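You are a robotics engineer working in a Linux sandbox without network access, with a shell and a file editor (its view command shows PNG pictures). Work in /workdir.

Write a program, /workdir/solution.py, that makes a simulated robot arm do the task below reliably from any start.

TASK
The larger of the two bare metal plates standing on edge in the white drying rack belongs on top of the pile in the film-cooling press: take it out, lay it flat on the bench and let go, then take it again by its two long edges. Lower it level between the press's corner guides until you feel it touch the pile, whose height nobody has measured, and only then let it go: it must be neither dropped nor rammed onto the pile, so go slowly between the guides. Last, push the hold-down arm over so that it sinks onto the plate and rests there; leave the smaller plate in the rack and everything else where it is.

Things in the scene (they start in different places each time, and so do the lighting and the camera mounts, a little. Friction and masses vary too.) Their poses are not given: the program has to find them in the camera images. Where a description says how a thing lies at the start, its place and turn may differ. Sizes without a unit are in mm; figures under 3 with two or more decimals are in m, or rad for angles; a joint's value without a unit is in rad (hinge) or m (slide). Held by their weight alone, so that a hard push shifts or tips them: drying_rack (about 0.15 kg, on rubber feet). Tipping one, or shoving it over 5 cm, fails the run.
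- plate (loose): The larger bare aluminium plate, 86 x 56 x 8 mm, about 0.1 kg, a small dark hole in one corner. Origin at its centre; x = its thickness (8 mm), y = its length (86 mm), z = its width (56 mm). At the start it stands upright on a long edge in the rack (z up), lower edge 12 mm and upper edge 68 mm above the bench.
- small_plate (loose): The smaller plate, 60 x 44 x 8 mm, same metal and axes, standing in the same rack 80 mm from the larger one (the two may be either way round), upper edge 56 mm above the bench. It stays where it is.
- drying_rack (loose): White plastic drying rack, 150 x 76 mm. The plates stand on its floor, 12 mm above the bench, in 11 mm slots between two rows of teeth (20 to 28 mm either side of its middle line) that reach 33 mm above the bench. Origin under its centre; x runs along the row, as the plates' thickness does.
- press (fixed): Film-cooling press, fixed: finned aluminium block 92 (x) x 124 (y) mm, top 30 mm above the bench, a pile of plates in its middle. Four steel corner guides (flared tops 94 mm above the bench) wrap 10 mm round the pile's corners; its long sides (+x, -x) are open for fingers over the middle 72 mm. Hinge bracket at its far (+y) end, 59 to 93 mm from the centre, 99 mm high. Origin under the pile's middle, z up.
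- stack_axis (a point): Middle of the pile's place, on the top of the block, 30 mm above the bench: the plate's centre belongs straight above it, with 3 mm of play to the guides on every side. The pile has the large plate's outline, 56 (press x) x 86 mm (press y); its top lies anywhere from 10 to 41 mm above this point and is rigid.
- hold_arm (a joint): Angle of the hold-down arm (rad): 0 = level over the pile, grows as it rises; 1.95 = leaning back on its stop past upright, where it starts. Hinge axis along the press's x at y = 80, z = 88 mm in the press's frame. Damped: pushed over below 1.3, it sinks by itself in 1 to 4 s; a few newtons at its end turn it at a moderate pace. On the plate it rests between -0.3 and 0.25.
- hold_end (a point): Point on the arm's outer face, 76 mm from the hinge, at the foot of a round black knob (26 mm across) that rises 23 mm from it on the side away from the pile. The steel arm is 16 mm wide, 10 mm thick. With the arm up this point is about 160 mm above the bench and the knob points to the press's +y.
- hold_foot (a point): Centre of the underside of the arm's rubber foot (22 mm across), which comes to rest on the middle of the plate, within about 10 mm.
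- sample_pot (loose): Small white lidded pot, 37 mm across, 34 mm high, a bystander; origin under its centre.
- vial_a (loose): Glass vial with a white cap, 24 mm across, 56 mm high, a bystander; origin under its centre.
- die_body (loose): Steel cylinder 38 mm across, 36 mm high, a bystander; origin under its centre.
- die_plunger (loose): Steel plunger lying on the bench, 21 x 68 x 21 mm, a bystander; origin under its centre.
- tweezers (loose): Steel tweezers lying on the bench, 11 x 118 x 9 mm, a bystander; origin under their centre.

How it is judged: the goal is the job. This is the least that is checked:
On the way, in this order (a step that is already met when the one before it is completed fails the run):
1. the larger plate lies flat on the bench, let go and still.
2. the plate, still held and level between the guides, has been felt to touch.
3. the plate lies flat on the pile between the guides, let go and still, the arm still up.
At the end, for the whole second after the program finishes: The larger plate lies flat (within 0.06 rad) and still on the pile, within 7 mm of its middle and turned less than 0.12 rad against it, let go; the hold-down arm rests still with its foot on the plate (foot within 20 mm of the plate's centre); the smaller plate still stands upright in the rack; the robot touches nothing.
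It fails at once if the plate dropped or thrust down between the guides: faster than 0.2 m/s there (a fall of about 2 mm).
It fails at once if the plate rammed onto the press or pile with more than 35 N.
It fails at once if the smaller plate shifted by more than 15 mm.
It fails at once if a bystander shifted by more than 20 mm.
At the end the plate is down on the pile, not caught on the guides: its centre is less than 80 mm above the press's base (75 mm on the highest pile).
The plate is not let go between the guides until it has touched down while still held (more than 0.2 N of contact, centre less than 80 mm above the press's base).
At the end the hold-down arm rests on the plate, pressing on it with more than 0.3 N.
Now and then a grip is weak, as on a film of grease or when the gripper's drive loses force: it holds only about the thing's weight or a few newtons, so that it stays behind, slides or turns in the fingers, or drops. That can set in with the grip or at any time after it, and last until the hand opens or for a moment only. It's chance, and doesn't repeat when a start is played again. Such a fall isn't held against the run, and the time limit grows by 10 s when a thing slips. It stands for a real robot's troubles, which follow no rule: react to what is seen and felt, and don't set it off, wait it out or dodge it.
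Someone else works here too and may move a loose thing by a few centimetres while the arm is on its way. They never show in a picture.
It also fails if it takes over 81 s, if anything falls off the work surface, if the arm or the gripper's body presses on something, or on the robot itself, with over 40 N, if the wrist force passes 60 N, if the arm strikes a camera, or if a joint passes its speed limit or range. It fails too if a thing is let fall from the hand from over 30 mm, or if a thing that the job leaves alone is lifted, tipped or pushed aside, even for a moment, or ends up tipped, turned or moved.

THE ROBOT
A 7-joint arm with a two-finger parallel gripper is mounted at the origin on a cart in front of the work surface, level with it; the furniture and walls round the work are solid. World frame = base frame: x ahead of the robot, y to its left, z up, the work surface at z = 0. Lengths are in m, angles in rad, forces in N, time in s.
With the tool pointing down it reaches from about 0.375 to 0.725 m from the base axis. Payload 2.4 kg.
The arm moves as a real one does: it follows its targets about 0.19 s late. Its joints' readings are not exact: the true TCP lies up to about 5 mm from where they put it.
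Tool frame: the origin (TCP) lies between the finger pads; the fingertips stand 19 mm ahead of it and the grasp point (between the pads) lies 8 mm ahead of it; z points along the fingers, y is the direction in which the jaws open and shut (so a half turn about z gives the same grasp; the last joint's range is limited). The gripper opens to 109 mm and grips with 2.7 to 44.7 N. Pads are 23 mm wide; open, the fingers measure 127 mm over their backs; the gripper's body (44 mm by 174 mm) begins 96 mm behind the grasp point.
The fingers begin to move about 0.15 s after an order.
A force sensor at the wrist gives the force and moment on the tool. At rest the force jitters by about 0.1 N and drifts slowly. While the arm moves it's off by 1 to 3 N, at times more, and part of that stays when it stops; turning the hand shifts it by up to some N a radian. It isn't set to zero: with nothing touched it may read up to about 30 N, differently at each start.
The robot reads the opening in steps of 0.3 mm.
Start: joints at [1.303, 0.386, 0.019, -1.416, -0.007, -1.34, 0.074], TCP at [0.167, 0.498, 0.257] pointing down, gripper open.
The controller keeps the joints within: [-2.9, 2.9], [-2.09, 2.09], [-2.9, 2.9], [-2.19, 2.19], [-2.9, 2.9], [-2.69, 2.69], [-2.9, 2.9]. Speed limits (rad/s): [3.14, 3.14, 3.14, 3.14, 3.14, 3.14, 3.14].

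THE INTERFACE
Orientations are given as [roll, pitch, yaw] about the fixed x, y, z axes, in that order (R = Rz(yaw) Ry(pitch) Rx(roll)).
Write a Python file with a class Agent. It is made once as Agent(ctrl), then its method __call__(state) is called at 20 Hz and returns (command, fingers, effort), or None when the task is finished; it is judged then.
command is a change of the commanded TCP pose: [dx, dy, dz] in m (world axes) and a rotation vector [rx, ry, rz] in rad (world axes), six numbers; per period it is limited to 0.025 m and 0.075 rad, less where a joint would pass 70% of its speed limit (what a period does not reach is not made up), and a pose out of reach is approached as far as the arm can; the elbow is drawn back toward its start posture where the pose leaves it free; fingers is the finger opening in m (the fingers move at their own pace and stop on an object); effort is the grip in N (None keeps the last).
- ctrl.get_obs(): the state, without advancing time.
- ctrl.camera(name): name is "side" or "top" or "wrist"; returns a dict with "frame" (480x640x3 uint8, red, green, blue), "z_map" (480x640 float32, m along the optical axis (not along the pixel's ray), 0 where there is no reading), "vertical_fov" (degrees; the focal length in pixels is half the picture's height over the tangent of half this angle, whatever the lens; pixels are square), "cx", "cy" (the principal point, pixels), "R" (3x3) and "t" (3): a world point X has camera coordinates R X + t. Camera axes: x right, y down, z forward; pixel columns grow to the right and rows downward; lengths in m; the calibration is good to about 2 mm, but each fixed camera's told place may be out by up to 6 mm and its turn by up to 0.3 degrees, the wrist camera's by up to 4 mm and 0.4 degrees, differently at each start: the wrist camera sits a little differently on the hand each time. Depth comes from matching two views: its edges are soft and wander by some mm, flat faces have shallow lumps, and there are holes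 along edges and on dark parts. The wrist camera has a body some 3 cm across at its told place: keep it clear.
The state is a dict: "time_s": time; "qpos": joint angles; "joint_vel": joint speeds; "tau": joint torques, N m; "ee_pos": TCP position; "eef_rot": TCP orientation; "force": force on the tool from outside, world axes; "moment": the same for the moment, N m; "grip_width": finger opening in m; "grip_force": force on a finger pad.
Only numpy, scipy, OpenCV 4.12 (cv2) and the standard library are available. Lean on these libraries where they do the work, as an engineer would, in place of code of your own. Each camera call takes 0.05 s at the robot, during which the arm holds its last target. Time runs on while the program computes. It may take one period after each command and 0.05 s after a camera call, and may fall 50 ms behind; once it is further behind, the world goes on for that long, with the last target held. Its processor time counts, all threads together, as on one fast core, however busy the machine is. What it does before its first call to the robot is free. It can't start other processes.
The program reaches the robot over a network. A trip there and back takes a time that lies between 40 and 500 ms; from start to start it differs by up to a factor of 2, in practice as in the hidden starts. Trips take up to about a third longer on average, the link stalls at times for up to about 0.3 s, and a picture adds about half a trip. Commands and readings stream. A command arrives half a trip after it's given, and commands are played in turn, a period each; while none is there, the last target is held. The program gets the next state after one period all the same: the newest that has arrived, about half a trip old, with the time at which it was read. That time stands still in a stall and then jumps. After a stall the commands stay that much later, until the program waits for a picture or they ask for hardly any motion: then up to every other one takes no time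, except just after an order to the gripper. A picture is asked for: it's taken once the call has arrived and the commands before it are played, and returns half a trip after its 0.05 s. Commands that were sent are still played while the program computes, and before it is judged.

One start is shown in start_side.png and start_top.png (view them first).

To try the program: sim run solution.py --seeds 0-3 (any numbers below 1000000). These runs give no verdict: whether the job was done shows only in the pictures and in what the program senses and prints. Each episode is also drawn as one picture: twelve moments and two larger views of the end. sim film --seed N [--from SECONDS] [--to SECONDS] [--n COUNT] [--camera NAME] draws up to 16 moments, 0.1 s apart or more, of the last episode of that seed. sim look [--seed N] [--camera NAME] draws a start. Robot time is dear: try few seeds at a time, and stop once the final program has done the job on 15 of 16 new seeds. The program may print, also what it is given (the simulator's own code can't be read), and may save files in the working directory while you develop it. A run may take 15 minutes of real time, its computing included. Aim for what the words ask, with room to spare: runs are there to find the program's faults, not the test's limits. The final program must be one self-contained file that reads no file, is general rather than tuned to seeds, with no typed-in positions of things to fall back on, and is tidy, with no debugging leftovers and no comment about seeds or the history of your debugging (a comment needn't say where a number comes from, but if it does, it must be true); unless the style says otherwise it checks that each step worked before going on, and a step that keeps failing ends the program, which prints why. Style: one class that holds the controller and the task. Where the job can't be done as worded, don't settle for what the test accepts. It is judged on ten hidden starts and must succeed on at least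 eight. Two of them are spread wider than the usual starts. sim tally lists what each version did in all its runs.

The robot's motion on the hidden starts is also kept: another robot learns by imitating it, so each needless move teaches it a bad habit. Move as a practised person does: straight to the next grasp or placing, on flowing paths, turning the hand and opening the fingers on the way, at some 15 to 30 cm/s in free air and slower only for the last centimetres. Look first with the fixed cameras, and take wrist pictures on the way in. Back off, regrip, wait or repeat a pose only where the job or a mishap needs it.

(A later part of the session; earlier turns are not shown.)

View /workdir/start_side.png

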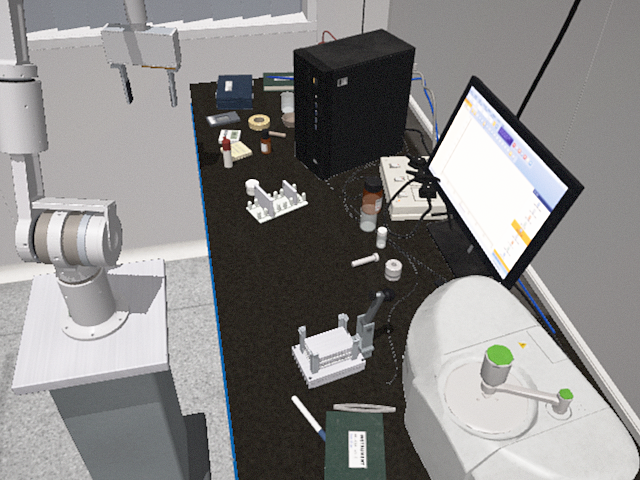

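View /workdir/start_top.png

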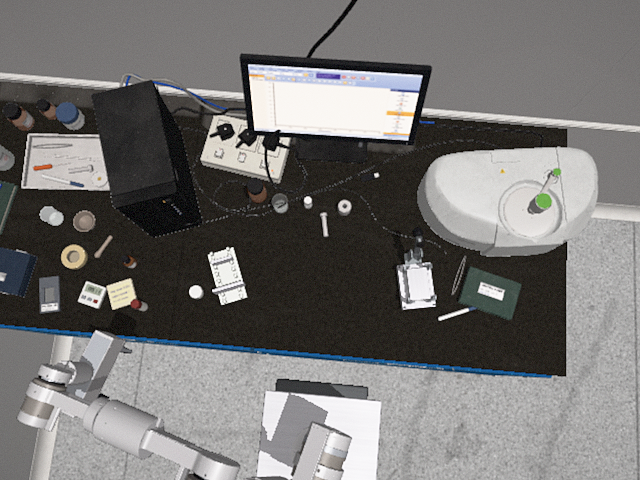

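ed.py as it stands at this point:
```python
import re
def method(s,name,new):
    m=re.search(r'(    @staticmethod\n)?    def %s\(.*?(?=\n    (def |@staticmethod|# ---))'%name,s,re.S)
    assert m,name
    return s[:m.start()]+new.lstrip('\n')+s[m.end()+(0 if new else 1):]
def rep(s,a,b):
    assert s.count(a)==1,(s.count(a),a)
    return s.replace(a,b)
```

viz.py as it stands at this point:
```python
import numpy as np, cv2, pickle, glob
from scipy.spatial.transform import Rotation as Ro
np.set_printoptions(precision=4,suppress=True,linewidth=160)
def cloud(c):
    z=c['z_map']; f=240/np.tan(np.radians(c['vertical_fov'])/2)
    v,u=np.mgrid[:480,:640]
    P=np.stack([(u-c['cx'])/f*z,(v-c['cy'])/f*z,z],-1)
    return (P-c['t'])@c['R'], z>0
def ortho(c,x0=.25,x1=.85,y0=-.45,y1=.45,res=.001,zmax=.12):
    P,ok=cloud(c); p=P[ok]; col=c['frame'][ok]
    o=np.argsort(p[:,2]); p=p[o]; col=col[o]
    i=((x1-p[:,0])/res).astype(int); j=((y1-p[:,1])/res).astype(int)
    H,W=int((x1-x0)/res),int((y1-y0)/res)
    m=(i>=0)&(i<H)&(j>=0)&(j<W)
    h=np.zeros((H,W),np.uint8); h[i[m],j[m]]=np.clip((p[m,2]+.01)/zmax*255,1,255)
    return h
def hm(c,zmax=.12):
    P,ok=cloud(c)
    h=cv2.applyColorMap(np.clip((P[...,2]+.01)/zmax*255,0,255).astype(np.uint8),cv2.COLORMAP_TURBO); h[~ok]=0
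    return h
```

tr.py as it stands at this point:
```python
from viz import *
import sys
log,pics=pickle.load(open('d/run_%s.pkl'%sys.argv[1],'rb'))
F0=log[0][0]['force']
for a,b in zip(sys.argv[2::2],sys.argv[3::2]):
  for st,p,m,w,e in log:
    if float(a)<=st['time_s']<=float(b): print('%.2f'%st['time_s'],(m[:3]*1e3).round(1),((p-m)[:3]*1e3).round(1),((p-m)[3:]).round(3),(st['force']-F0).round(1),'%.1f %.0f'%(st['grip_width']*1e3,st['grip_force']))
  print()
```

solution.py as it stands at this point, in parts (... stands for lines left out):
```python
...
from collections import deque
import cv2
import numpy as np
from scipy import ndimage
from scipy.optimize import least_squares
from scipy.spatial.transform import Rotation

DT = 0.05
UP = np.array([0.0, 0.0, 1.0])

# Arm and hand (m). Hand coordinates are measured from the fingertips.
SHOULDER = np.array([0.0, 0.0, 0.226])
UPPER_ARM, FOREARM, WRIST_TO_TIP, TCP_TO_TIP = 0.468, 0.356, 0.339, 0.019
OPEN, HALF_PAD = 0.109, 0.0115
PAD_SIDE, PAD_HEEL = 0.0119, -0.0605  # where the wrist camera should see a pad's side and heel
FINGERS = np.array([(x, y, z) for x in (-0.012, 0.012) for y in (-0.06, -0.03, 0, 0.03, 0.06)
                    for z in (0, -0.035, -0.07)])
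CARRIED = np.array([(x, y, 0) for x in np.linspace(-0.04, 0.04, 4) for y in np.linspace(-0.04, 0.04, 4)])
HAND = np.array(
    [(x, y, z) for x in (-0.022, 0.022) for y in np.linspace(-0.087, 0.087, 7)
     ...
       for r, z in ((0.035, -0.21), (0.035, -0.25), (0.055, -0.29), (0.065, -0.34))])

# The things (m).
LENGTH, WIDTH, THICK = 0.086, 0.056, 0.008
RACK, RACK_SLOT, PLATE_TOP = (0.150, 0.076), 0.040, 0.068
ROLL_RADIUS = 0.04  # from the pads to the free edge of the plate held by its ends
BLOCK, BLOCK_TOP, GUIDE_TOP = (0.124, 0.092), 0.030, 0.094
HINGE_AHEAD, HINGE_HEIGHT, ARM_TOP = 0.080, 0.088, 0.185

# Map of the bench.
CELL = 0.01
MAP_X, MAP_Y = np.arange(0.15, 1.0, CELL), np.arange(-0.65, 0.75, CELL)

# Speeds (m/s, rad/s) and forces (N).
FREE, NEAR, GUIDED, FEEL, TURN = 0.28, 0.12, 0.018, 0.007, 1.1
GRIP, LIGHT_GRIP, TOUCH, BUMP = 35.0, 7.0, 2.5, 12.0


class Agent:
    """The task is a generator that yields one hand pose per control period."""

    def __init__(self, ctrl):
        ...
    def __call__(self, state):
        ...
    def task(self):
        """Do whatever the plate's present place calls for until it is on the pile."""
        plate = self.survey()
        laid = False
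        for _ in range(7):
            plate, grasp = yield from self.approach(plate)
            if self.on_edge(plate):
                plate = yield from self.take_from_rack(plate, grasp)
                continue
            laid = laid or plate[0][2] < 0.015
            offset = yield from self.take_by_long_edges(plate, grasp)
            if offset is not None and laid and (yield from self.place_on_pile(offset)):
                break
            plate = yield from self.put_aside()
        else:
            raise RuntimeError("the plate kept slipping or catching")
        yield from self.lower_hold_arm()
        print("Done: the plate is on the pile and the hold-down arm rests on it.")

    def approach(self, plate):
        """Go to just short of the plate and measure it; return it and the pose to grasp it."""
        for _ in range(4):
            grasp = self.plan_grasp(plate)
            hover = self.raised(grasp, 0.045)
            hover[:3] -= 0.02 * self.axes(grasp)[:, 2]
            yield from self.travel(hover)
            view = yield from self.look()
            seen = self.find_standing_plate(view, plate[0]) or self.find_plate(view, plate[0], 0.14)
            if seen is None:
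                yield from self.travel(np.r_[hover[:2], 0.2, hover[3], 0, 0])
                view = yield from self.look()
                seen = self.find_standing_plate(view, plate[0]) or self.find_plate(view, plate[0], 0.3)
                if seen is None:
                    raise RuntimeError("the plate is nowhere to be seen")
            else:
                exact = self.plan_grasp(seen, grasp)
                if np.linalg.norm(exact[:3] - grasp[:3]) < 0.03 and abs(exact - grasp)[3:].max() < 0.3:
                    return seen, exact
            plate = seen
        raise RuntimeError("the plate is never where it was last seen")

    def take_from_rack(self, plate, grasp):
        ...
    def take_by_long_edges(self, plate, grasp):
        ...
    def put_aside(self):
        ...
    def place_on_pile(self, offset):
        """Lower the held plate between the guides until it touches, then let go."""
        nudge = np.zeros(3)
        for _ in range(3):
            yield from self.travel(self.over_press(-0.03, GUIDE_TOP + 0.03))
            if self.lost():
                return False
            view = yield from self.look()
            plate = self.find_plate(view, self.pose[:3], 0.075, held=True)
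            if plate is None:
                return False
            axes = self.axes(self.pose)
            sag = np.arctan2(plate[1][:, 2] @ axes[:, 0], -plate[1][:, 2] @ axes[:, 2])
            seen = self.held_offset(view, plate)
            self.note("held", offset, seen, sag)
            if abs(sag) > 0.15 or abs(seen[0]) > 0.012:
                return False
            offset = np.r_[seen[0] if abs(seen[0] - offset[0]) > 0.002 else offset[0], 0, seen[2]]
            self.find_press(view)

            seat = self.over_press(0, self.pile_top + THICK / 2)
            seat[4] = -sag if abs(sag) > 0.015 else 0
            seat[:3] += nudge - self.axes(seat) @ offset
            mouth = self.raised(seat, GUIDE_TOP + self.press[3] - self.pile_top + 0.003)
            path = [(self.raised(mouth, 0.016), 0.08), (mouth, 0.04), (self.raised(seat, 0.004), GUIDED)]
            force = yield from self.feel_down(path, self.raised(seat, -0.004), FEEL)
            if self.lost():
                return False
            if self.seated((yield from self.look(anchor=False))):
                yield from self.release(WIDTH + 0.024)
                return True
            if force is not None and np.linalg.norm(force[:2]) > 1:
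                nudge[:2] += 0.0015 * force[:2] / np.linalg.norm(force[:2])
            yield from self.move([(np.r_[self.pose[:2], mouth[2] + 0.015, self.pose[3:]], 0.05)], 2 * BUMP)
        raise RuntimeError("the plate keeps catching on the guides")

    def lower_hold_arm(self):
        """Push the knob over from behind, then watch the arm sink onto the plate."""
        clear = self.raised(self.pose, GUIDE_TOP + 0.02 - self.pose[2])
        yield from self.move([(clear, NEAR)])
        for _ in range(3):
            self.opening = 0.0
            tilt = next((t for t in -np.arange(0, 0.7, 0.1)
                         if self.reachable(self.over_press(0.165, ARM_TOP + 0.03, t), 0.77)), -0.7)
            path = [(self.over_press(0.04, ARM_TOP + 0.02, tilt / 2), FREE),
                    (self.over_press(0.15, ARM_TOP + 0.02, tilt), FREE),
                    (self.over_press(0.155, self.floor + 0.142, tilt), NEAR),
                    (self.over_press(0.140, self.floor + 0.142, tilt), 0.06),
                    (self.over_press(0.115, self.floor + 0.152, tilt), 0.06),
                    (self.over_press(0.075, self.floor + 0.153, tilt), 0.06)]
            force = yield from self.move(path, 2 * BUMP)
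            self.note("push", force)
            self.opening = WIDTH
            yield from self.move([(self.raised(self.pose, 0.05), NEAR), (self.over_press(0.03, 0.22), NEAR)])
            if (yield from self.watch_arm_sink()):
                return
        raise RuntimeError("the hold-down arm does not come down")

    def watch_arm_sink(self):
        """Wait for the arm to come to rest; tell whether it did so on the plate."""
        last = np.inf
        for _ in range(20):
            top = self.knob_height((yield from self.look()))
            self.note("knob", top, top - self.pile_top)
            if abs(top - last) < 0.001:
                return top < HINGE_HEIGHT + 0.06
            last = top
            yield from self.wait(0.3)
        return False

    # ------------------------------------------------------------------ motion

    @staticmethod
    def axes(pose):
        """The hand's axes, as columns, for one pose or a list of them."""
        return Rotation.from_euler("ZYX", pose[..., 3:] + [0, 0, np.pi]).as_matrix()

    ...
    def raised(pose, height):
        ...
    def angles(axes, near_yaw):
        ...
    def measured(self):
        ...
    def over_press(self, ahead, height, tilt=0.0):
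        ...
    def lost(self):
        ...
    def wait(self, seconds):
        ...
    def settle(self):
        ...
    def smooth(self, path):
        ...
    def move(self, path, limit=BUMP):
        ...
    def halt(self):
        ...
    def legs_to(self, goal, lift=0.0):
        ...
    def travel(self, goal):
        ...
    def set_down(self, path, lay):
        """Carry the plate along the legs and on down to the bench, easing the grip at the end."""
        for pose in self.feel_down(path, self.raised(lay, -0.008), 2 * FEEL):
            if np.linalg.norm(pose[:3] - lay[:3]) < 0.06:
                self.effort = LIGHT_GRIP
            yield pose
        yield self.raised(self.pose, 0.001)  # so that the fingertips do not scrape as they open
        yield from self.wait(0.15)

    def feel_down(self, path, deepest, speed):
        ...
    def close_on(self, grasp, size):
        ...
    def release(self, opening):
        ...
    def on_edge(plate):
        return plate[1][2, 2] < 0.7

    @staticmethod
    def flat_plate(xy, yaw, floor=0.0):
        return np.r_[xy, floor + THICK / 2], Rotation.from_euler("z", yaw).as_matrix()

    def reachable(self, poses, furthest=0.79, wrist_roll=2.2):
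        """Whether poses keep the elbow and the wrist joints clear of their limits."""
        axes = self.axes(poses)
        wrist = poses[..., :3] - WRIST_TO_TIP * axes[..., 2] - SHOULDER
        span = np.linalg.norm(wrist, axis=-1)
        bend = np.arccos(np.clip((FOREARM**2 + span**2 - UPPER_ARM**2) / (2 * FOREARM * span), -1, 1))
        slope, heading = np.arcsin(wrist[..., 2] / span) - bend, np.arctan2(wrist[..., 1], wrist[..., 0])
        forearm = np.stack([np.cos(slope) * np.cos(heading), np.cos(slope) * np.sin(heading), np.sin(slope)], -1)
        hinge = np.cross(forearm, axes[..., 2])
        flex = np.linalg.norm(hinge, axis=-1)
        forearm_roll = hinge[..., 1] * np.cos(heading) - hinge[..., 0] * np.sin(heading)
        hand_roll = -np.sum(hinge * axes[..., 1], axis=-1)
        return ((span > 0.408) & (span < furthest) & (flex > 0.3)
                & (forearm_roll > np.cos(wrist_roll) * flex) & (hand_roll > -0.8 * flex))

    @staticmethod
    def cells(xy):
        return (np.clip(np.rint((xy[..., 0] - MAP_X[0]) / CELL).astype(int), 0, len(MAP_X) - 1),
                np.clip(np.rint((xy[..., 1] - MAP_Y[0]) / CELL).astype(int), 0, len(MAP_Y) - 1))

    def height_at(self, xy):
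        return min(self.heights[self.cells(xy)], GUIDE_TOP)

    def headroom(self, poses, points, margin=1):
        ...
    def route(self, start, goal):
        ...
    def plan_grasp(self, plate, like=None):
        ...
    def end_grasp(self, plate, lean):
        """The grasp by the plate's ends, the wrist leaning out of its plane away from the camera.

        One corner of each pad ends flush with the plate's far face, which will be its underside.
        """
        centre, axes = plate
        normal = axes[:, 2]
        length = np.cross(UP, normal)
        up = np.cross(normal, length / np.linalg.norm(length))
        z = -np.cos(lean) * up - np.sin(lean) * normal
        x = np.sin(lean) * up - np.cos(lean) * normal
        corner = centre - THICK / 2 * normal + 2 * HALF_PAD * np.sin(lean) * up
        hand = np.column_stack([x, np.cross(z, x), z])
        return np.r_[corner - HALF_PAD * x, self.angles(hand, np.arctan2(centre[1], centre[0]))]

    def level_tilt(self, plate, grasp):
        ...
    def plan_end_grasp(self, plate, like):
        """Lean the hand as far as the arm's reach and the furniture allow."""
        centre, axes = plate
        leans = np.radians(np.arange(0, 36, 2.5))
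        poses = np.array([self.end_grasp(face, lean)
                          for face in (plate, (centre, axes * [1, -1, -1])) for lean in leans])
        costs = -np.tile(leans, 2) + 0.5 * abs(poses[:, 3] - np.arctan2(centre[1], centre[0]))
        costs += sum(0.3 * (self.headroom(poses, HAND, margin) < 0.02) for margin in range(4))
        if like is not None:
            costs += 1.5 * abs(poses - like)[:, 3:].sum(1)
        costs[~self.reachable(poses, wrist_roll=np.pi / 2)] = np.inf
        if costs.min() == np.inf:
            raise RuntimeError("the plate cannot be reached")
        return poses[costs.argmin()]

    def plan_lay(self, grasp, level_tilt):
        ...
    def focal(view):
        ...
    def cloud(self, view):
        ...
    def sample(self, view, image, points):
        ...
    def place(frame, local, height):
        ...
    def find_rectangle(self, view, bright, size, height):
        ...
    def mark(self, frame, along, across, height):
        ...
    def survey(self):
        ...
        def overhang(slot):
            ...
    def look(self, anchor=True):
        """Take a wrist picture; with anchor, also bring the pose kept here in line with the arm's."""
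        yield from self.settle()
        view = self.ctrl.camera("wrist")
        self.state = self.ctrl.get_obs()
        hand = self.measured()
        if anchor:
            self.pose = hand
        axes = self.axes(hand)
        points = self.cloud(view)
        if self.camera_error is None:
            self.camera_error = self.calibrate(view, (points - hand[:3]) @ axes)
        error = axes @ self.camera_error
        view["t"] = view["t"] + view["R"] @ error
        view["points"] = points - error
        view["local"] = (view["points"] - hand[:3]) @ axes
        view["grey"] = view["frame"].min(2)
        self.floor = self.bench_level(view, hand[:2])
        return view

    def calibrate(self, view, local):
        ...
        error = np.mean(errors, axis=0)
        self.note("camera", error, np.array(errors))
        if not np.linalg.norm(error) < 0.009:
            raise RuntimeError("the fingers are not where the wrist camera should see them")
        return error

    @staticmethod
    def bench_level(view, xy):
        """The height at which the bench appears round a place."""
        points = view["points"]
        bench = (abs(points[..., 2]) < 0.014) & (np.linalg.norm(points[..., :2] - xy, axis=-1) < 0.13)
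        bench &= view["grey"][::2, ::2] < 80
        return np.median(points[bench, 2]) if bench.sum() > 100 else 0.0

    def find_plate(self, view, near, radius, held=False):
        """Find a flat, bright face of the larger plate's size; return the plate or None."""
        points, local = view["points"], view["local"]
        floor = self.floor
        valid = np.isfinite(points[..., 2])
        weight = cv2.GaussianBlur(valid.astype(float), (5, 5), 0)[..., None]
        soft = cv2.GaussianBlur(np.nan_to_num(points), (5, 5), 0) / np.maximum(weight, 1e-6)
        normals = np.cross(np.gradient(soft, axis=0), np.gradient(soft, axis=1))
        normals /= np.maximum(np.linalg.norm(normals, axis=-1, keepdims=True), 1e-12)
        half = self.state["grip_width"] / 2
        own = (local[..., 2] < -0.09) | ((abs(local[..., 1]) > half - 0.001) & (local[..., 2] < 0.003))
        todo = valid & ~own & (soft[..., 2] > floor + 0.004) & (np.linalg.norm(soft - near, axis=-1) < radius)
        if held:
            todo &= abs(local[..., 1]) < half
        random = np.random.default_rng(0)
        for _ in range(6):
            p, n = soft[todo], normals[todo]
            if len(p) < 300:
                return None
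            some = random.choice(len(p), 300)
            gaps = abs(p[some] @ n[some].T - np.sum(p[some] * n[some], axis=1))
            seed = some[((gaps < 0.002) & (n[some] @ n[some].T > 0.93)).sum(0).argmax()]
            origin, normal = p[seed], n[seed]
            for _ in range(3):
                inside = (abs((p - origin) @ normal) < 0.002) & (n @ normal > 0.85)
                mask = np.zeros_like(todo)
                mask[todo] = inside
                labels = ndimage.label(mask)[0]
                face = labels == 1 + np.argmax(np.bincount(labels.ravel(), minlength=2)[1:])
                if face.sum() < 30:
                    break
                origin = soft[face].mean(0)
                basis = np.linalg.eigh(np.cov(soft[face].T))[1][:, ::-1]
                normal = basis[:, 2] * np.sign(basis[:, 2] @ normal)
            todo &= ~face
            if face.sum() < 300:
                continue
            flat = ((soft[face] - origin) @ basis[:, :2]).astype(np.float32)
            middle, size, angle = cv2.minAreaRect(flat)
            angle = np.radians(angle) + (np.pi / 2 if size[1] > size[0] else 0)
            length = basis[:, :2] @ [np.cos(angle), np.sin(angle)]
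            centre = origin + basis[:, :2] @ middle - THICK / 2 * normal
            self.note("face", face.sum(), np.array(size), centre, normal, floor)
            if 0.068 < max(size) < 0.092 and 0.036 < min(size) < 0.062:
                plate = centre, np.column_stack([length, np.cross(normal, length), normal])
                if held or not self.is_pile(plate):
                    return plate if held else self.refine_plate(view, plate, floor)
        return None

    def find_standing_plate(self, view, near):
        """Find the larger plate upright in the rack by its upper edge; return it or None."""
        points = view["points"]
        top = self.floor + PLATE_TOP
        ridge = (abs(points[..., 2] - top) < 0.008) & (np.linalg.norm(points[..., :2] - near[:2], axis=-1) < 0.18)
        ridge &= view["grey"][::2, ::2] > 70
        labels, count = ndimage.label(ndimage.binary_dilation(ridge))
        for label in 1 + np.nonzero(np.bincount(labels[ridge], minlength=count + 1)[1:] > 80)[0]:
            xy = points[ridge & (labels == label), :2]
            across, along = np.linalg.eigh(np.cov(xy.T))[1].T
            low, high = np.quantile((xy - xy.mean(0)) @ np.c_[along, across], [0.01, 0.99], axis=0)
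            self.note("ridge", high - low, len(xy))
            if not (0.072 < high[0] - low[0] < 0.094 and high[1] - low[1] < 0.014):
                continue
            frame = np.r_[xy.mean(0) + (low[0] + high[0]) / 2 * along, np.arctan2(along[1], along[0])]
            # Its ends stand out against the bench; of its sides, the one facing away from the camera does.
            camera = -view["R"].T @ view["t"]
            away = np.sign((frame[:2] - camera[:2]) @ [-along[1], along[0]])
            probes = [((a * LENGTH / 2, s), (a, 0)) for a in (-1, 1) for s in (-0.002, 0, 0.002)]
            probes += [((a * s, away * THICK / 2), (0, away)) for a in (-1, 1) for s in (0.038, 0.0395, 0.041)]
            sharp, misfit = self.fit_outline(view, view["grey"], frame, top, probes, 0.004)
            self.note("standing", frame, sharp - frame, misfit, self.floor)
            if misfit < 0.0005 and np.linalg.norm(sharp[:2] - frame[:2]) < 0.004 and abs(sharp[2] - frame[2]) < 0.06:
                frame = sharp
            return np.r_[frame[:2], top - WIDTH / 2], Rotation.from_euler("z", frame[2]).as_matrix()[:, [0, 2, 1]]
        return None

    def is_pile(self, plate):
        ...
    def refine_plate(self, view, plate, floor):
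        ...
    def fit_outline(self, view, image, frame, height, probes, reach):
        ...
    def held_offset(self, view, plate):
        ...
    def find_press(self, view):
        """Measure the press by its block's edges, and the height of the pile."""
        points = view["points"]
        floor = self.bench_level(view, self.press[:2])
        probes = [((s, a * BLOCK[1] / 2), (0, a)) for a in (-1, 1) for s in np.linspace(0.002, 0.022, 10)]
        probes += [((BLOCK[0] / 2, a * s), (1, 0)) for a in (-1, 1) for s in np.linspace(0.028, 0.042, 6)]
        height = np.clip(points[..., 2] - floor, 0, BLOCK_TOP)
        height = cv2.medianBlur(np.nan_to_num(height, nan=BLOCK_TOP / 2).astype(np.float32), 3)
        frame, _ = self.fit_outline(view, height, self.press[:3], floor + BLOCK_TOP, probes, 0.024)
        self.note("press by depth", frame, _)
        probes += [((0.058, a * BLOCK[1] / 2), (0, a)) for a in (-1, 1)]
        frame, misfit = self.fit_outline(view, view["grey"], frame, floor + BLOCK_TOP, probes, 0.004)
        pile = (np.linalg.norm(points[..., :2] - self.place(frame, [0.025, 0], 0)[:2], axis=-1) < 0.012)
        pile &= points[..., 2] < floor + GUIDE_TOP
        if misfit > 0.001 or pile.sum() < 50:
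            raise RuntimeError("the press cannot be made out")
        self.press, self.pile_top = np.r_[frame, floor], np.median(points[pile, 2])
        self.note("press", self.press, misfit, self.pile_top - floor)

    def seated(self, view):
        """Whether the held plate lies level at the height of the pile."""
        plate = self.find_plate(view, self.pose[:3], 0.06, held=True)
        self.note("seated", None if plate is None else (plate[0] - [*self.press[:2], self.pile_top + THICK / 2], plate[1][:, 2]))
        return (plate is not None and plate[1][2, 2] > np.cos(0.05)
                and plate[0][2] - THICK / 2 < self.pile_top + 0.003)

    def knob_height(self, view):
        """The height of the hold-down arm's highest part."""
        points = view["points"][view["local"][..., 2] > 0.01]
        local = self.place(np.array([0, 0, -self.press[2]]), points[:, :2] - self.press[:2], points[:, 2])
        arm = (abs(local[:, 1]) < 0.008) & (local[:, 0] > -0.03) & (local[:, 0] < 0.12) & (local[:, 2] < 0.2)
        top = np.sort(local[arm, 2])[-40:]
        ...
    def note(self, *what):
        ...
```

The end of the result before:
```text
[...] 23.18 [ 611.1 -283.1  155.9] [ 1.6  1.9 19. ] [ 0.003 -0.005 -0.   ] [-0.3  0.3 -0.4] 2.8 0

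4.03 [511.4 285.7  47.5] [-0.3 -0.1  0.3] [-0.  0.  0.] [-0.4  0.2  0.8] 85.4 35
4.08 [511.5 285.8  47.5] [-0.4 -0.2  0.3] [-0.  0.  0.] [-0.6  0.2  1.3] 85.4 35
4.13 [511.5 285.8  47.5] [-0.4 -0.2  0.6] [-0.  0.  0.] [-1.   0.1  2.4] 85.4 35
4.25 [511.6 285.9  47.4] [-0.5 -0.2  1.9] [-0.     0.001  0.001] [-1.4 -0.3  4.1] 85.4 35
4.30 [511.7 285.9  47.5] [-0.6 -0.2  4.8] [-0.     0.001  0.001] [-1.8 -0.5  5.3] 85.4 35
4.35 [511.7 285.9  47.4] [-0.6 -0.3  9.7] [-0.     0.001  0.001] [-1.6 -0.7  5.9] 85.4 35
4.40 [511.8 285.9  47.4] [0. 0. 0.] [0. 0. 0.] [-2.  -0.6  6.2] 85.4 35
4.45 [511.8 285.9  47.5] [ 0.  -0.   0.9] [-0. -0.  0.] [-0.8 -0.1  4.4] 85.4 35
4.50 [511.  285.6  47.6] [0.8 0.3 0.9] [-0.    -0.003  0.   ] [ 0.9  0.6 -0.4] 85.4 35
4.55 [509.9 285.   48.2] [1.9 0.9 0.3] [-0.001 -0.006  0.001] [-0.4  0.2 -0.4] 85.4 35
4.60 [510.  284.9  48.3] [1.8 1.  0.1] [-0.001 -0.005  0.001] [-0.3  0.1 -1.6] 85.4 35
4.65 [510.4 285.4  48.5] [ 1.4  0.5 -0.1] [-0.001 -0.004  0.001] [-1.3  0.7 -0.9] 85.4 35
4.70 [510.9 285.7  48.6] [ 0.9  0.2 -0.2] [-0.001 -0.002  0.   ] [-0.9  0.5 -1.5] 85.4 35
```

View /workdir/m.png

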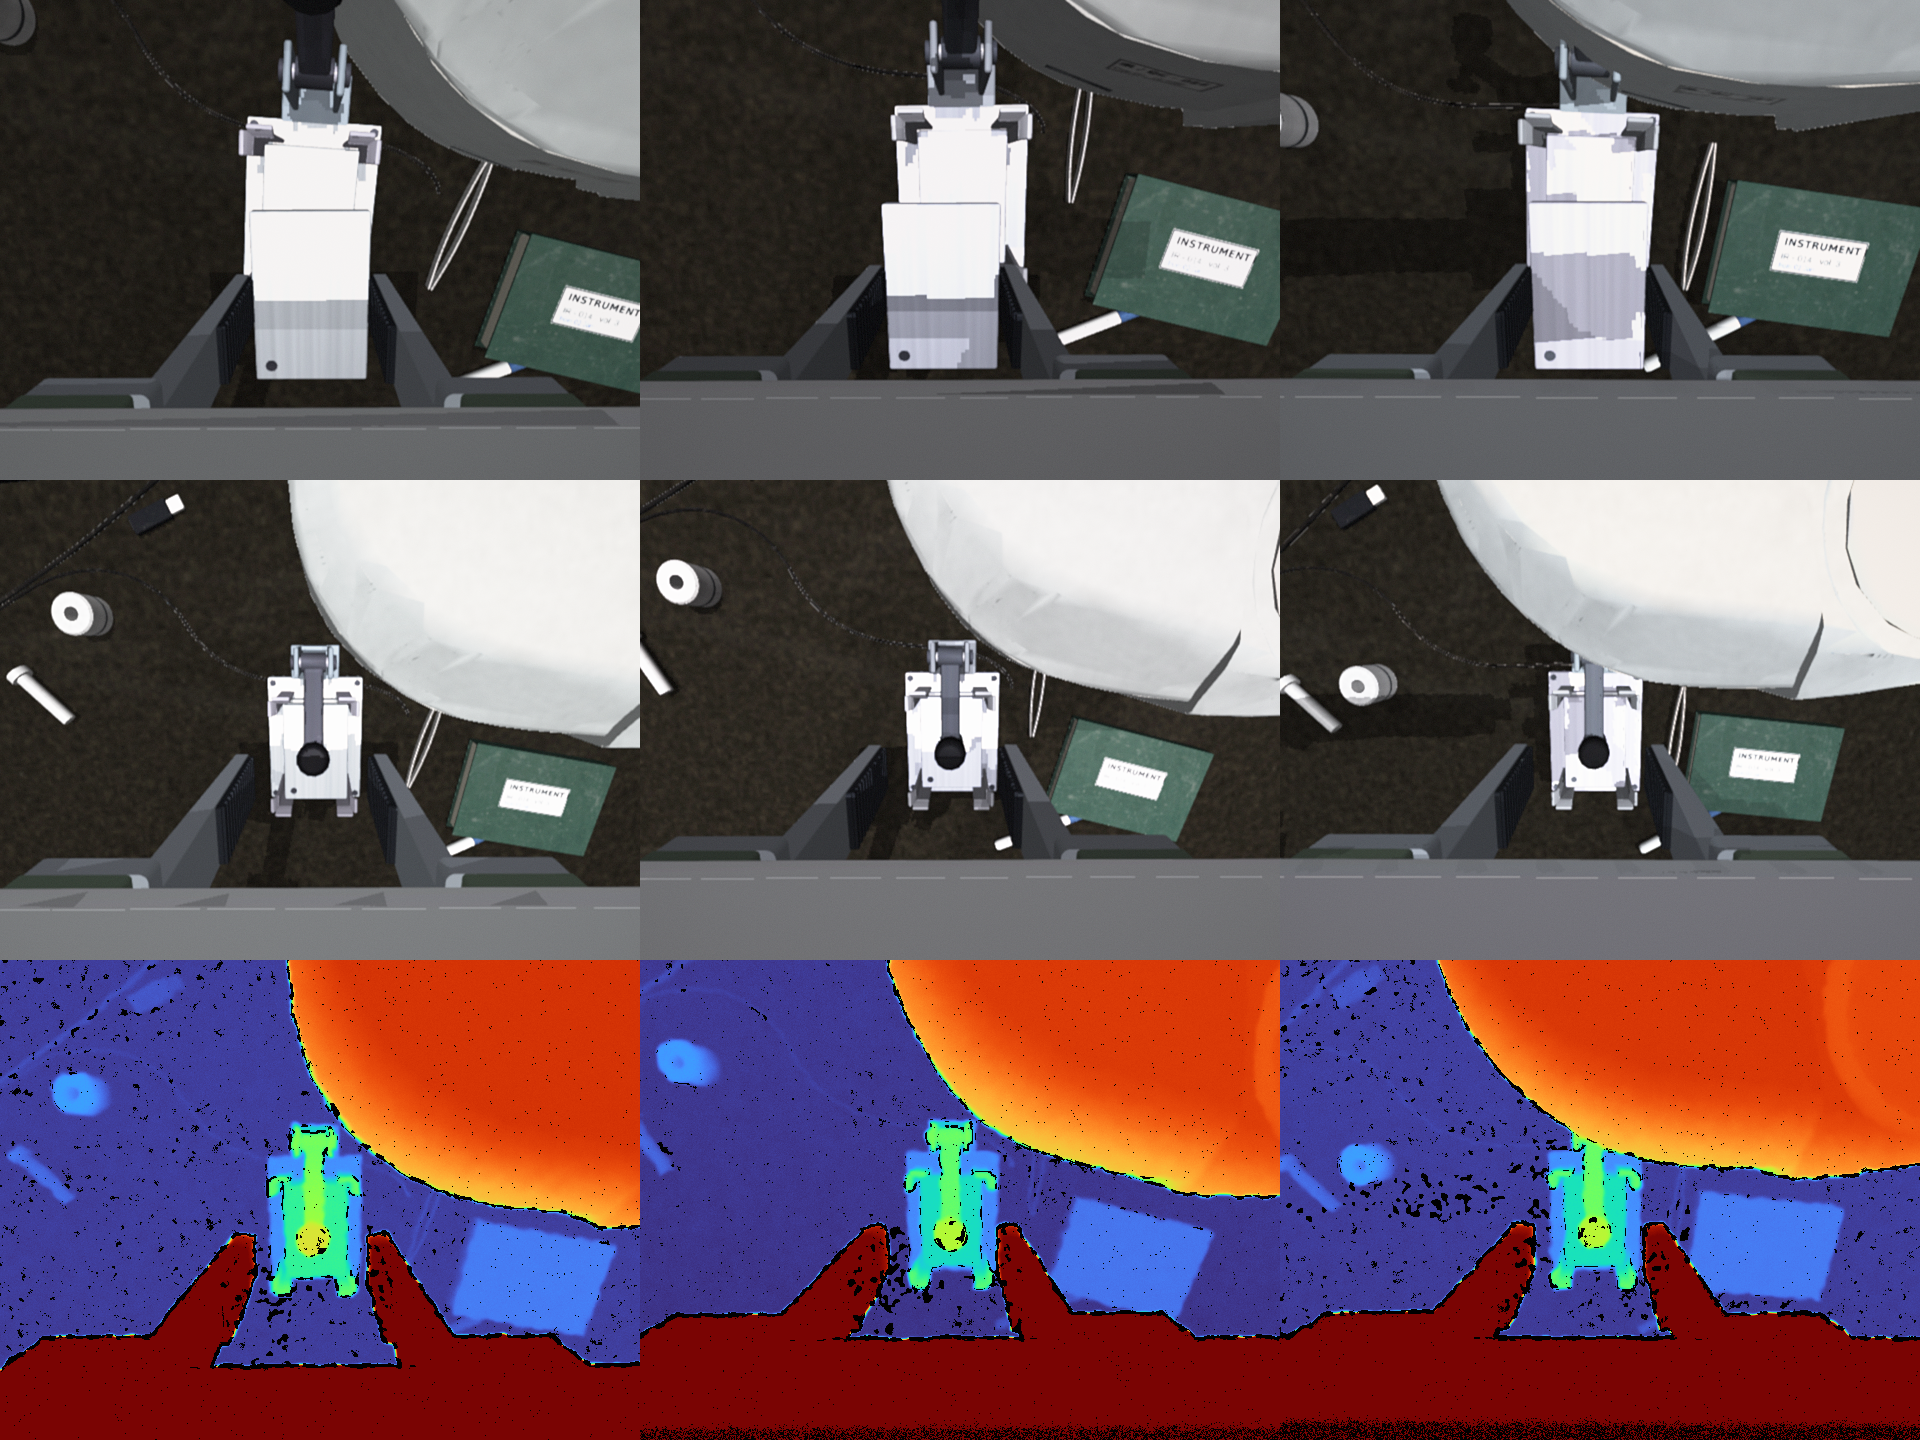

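```bash
cd /workdir; python3 - <<'E'
from ed import *
s=open('solution.py').read()
s=method(s,'reachable','''
    def reachable(self, poses, furthest=0.79, wrist_roll=2.2):
        """Whether poses keep the elbow and the wrist joints clear of their limits."""
        axes = self.axes(poses)
        hinge, flex = np.zeros(3), np.ones(())
        for _ in range(2):  # the hand is offset along the wrist's hinge, which the first pass finds
            wrist = poses[..., :3] - WRIST_TO_TIP * axes[..., 2] + WRIST_OFFSET * hinge - SHOULDER
            span = np.linalg.norm(wrist, axis=-1)
            bend = np.arccos(np.clip((FOREARM**2 + span**2 - UPPER_ARM**2) / (2 * FOREARM * span), -1, 1))
            slope, heading = np.arcsin(wrist[..., 2] / span) - bend, np.arctan2(wrist[..., 1], wrist[..., 0])
            forearm = np.stack([np.cos(slope) * np.cos(heading), np.cos(slope) * np.sin(heading), np.sin(slope)], -1)
            hinge = np.cross(forearm, axes[..., 2])
            flex = np.linalg.norm(hinge, axis=-1)
            hinge = hinge / np.maximum(flex, 1e-9)[..., None]
        forearm_roll = hinge[..., 1] * np.cos(heading) - hinge[..., 0] * np.sin(heading)
        hand_roll = -np.sum(hinge * axes[..., 1], axis=-1)
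        return ((span > 0.408) & (span < furthest) & (flex > 0.3)
                & (forearm_roll > np.cos(wrist_roll)) & (hand_roll > -0.8))
'''.replace("hinge, flex = np.zeros(3), np.ones(())","hinge = np.zeros(3)"))
s=rep(s,'UPPER_ARM, FOREARM, WRIST_TO_TIP, TCP_TO_TIP = 0.468, 0.356, 0.339, 0.019','UPPER_ARM, FOREARM, WRIST_OFFSET, WRIST_TO_TIP, TCP_TO_TIP = 0.468, 0.356, 0.036, 0.339, 0.019')
s=rep(s,'np.arange(0, 36, 2.5)','np.arange(-15, 36, 2.5)')
s=rep(s,'2 * HALF_PAD * np.sin(lean) * up','2 * HALF_PAD * max(np.sin(lean), 0) * up')
s=method(s,'feel_down','''
    def feel_down(self, path, deepest, speed, touch):
        """Follow the legs, then creep on to deepest; stop on contact and return its force."""
        rest = np.median(self.forces, axis=0)
        last = self.measured()
        for pose in self.smooth(path + [(deepest, speed)]):
            yield pose
            now = self.measured()
            closing_in = np.linalg.norm(now[:2] - deepest[:2]) < 0.01
            for _ in range(20):  # no advance on stale readings
                if self.fresh or not closing_in:
                    break
                yield pose
            if self.lost():
                return None
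            now = self.measured()
            creeping = closing_in and np.linalg.norm(now[:3] - last[:3]) < 1.3 * GUIDED * DT
            last = now
            force = self.state["force"] - np.median(list(self.forces)[:-3], axis=0)
            touching = creeping and now[2] < path[-1][0][2] + 0.001 and force[2] > touch
            if (touching or np.linalg.norm(force) > (0.5 if creeping else 1) * BUMP
                    or np.linalg.norm(self.state["force"] - rest) > 1.5 * BUMP):
                yield from self.halt()
                self.note("touch", force, now, deepest)
                return force
        self.note("no touch")
        return None
''')
s=rep(s,'self.raised(lay, -0.008), 2 * FEEL):','self.raised(lay, -0.008), 2 * FEEL, 1.6 * TOUCH):')
s=rep(s,'self.raised(seat, -0.004), FEEL)','self.raised(seat, -0.004), FEEL, TOUCH)')
s=rep(s,'35.0, 7.0, 2.5, 12.0','35.0, 5.0, 2.5, 12.0')
s=rep(s,'0.007, 1.1','0.007, 1.2')
s=rep(s,'self.pile_top + 0.003)\n\n','self.pile_top + 0.002)\n\n')
s=method(s,'lower_hold_arm','''
    def lower_hold_arm(self):
        """Push the knob over from behind, then watch the arm sink onto the plate."""
        tilt = next((t for t in -np.arange(0, 0.5, 0.1)
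                     if self.reachable(self.over_press(0.165, ARM_TOP + 0.02, t), 0.77)), -0.5)
        # The stroke rises with the knob. A tilted finger meets the knob sooner.
        stroke = [self.over_press(ahead - 0.03 * tilt, self.floor + height, tilt) for ahead, height in
                  ((0.157, 0.139), (0.142, 0.139), (0.126, 0.149), (0.103, 0.157), (0.07, 0.159))]
        for _ in range(3):
            path = [(self.raised(self.pose, max(GUIDE_TOP + 0.03 - self.pose[2], 0)), 1.3 * NEAR),
                    (self.over_press(0.04, ARM_TOP + 0.02, tilt / 2), FREE),
                    (self.over_press(0.155 - 0.03 * tilt, ARM_TOP + 0.02, tilt), FREE),
                    (stroke[0], NEAR)] + [(pose, 0.06) for pose in stroke[1:]]
            for pose in self.move(path, 2 * BUMP):
                if pose[2] > GUIDE_TOP:
                    self.opening = 0.0
                yield pose
            yield from self.move([(self.raised(self.pose, 0.04), NEAR), (self.over_press(0.0, 0.21), 1.5 * NEAR)], 2 * BUMP)
            if (yield from self.watch_arm_sink()):
                return
        raise RuntimeError("the hold-down arm does not come down")
''')
s=method(s,'watch_arm_sink','''
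    def watch_arm_sink(self):
        """Wait for the arm to come to rest; tell whether it did so on the plate."""
        resting = np.arcsin((self.pile_top + THICK - self.press[3] - FOOT_HEIGHT) / HINGE_AHEAD)
        last = np.inf
        for _ in range(12):
            angle = self.arm_angle((yield from self.look()))
            self.note("arm", angle, resting)
            if abs(angle - last) < 0.012 and abs(angle - resting) < 0.1:
                return True
            last = angle
            yield from self.wait(0.2)
        return False
''')
s=method(s,'knob_height','''
    def arm_angle(self, view):
        """The hold-down arm's angle, from the height of its back between the knob and the hinge."""
        points = view["points"][view["local"][..., 2] > 0.01]
        local = self.place(np.array([0, 0, -self.press[2]]), points[:, :2] - self.press[:2], points[:, 2])
        back = local[(abs(local[:, 1]) < 0.004) & (abs(local[:, 0] - 0.036) < 0.012)]
        if len(back) < 10:
            return np.pi / 2
        rise, run = back[:, 2] - self.floor - HINGE_HEIGHT, HINGE_AHEAD - back[:, 0]
        return np.median(np.arctan2(rise, run) - np.arcsin(ARM_THICK / 2 / np.hypot(rise, run)))
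''')
s=rep(s,'HINGE_AHEAD, HINGE_HEIGHT, ARM_TOP = 0.080, 0.088, 0.185','HINGE_AHEAD, HINGE_HEIGHT, ARM_TOP, ARM_THICK = 0.080, 0.088, 0.185, 0.010\nFOOT_HEIGHT = 0.066  # of the hold-down arm\'s foot when the arm is level')
s=rep(s,'''            yield from self.travel(hover)
            view = yield from self.look()
            seen = self.find_standing_plate(view, plate[0]) or self.find_plate(view, plate[0], 0.14)
''','''            hover[2] += np.clip(0.015 - self.headroom(hover, FINGERS), 0, 0.1)
            yield from self.travel(hover)
            view = yield from self.look()
            seen = self.spot_plate(view, plate, 0.14)
''')
s=rep(s,'self.find_standing_plate(view, plate[0]) or self.find_plate(view, plate[0], 0.3)','self.spot_plate(view, plate, 0.3)')
s=rep(s,'''    def find_plate(self''','''    def spot_plate(self, view, expected, radius):
        """Find the plate, standing or lying, trying first the way it is expected to be."""
        finders = [self.find_plate, self.find_standing_plate]
        for find in finders[::-1] if self.on_edge(expected) else finders:
            plate = find(view, expected[0], radius)
            if plate is not None:
                if self.on_edge(plate):
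                    self.update_map(view)
                return plate
        return None

    def update_map(self, view):
        """Add what the wrist camera sees to the map, since things may have been moved."""
        points = view["points"]
        own = ndimage.binary_dilation(view["local"][..., 2] < 0.005, iterations=5)
        points = points[~own & (points[..., 2] > self.floor + 0.015)]
        np.maximum.at(self.heights, self.cells(points), points[:, 2])

    def find_plate(self''')
s=rep(s,'def find_standing_plate(self, view, near)','def find_standing_plate(self, view, near, radius)')
s=rep(s,'''axis=-1) < 0.18)
        ridge &= view["grey"][::2, ::2] > 70''','''axis=-1) < radius)
        ridge &= np.linalg.norm(points[..., :2] - self.press[:2], axis=-1) > BLOCK[0] / 2 + 0.01''')
s=method(s,'bench_level','''
    def bench_level(self, view, xy):
        """The height at which the bench appears round a place."""
        points = view["points"]
        bench = (abs(points[..., 2]) < 0.014) & (np.linalg.norm(points[..., :2] - xy, axis=-1) < 0.13)
        bench &= view["grey"][::2, ::2] < 80
        return np.median(points[bench, 2]) if bench.sum() > 100 else self.floor
''')
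s=rep(s,'''        floor = self.bench_level(view, self.press[:2])
''','''        floor = self.floor
''')
open('solution.py','w').write(s)
E
cat > off3.py <<'E'
from viz import *
from solution import *
import time
class C:
    def __init__(s,d): s.d=d
    def get_obs(s): return s.d['obs']
    def camera(s,n): return dict(s.d[n])
a=Agent(C(pickle.load(open(sorted(glob.glob('d/cap*'))[3],'rb')))); a.survey()
# arm angle on stored runs
for t,pr,top in (('5094',[0.5602,-0.2138,-0.07,.0034],.071),('1796',[0.5272,-0.25,0.0085,.0042],.0584),('685',[0.5385,-0.27,-0.15,.0043],.059),('5226',[.4745,-.112,-.286,.004],.0653)):
    log,pics=pickle.load(open('d/run_%s.pkl'%t,'rb')); b=Agent(C(dict(obs=pics[1]['obs']))); b.press=np.array(pr)
    for v in [pics[1]]+pics[-2:]:
        b.ctrl=C(dict(obs=v['obs'],wrist=v)); b.settle=lambda:iter(()); 
        try: next(b.look())
        except StopIteration as e: view=e.value
        if v is not pics[1]: an=b.arm_angle(view); print(t,an,top+.008-.08*np.sin(an))
H=a.heights.copy(); X,Y=np.meshgrid(MAP_X,MAP_Y,indexing='ij')
m=(X>.3)&(X<.63)&(Y>-.22)&(Y<.345)|((X>.3)&(X<.5)&(Y<.42)&(Y>0))|((X>.6)&(X<.72)&(Y>-.17)&(Y<.12)); H[m]=0; a.bench|=m
rng=np.random.default_rng(1); start=a.pose.copy(); res=[]
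for wide in (0,1):
  bad=0; rows=[]
  for k in range(150):
    while 1:
        w=1+.4*wide
        rack=np.array([.5,.19,0])+rng.uniform(-1,1,3)*[.075,.12,.8]*w; press=np.array([.515,-.16,0])+rng.uniform(-1,1,3)*[.055,.11,.3]*w
        if np.linalg.norm(rack[:2]-press[:2])>.2 and not(rack[0]>.48 and rack[1]>.29): break
    a.heights=H.copy(); a.press=np.r_[press,0]; a.pose=start.copy(); a.held=None
    a.mark(rack,(-.075,.075),.043,.068); a.mark(press,(-.062,.062),.046,.094); a.mark(press,(.06,.14),.02,.185)
    for c,r,h in (((.38,.35),.02,.035),((.6,.04),.025,.035),((.64,-.02),.02,.04),((.68,.07),.012,.05)):
        a.mark(np.r_[c+rng.uniform(-.05,.05,2),0],(-r,r),r,h)
    p=(a.place(rack,[rng.choice([-.04,.04]),0],.04),Rotation.from_euler('z',rack[2]).as_matrix()[:,[1,2,0]])
    try: g=a.plan_grasp(p)
    except RuntimeError as e: print('nograsp',rack); bad+=1; continue
    r0=a.route(a.pose,a.raised(g,.06)); a.held=LENGTH; t=time.process_time(); l=a.plan_lay(g,a.level_tilt(p,g)); t=time.process_time()-t
    if l is None: print('nolay',rack,press,g); bad+=1; continue
    rows.append([-g[4],a.headroom(g,HAND,0),r0[1],a.reachable(r0[0]).all(),np.pi/2+g[4]-l[4],a.route(a.raised(g,.05),a.raised(l,.06))[1],np.linalg.norm(l[:2]-g[:2])+np.linalg.norm(l[:2]-press[:2])-np.linalg.norm(g[:2]-press[:2]),abs(l[3]),t])
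  print('bad',bad,'lean headroom rise0 reach roll rise1 detour yaw time'); print(np.quantile(np.array(rows,float),[0,.05,.25,.5,.75,.95,1],axis=0))
E
OMP_NUM_THREADS=1 python3 off3.py
```

```text
5094 0.21290064802434588 0.06209632461252908
5094 0.22098468902291832 0.06146476218941173
1796 0.03475204982757559 0.06362039558297913
1796 0.03822258582069782 0.06334293763863559
685 0.03577064101804392 0.06413895894513624
685 0.03854115312541651 0.0639174710241865
5226 0.12129128061349281 0.06362047186618813
5226 0.12191647970241341 0.06357082528975232
bad 0 lean headroom rise0 reach roll rise1 detour yaw time
[[0.0436 0.0536 0.     0.     0.     0.0355 0.     0.     0.046 ]
 [0.1745 0.0536 0.     1.     0.     0.0368 0.0018 0.     0.0753]
 [0.3054 0.0645 0.     1.     0.1745 0.0401 0.0155 0.5236 0.1236]
 [0.3927 0.0767 0.     1.     0.3054 0.0429 0.0559 1.309  0.1756]
 [0.5672 0.084  0.     1.     0.4363 0.0455 0.1402 1.8326 0.2218]
 [0.6109 0.1216 0.     1.     0.6349 0.05   0.293  2.0944 0.2452]
 [0.6109 0.1246 0.     1.     0.829  0.0772 0.3309 2.3562 0.2825]]
bad 0 lean headroom rise0 reach roll rise1 detour yaw time
[[-0.1309  0.0237  0.      0.     -0.      0.0338  0.      0.      0.0556]
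 [ 0.0436  0.0536  0.      1.      0.      0.0368  0.0005  0.1178  0.0714]
 [ 0.3054  0.0566  0.      1.      0.      0.04    0.0098  0.7854  0.1091]
 [ 0.4581  0.0781  0.      1.      0.2182  0.0427  0.0526  1.5708  0.1591]
 [ 0.6109  0.084   0.      1.      0.4363  0.0454  0.1285  1.8326  0.174 ]
 [ 0.6109  0.1216  0.      1.      0.6981  0.0503  0.2677  2.0944  0.2015]
 [ 0.6109  0.1246  0.1304  1.      0.9163  0.0766  0.3598  2.3562  0.2654]]
```

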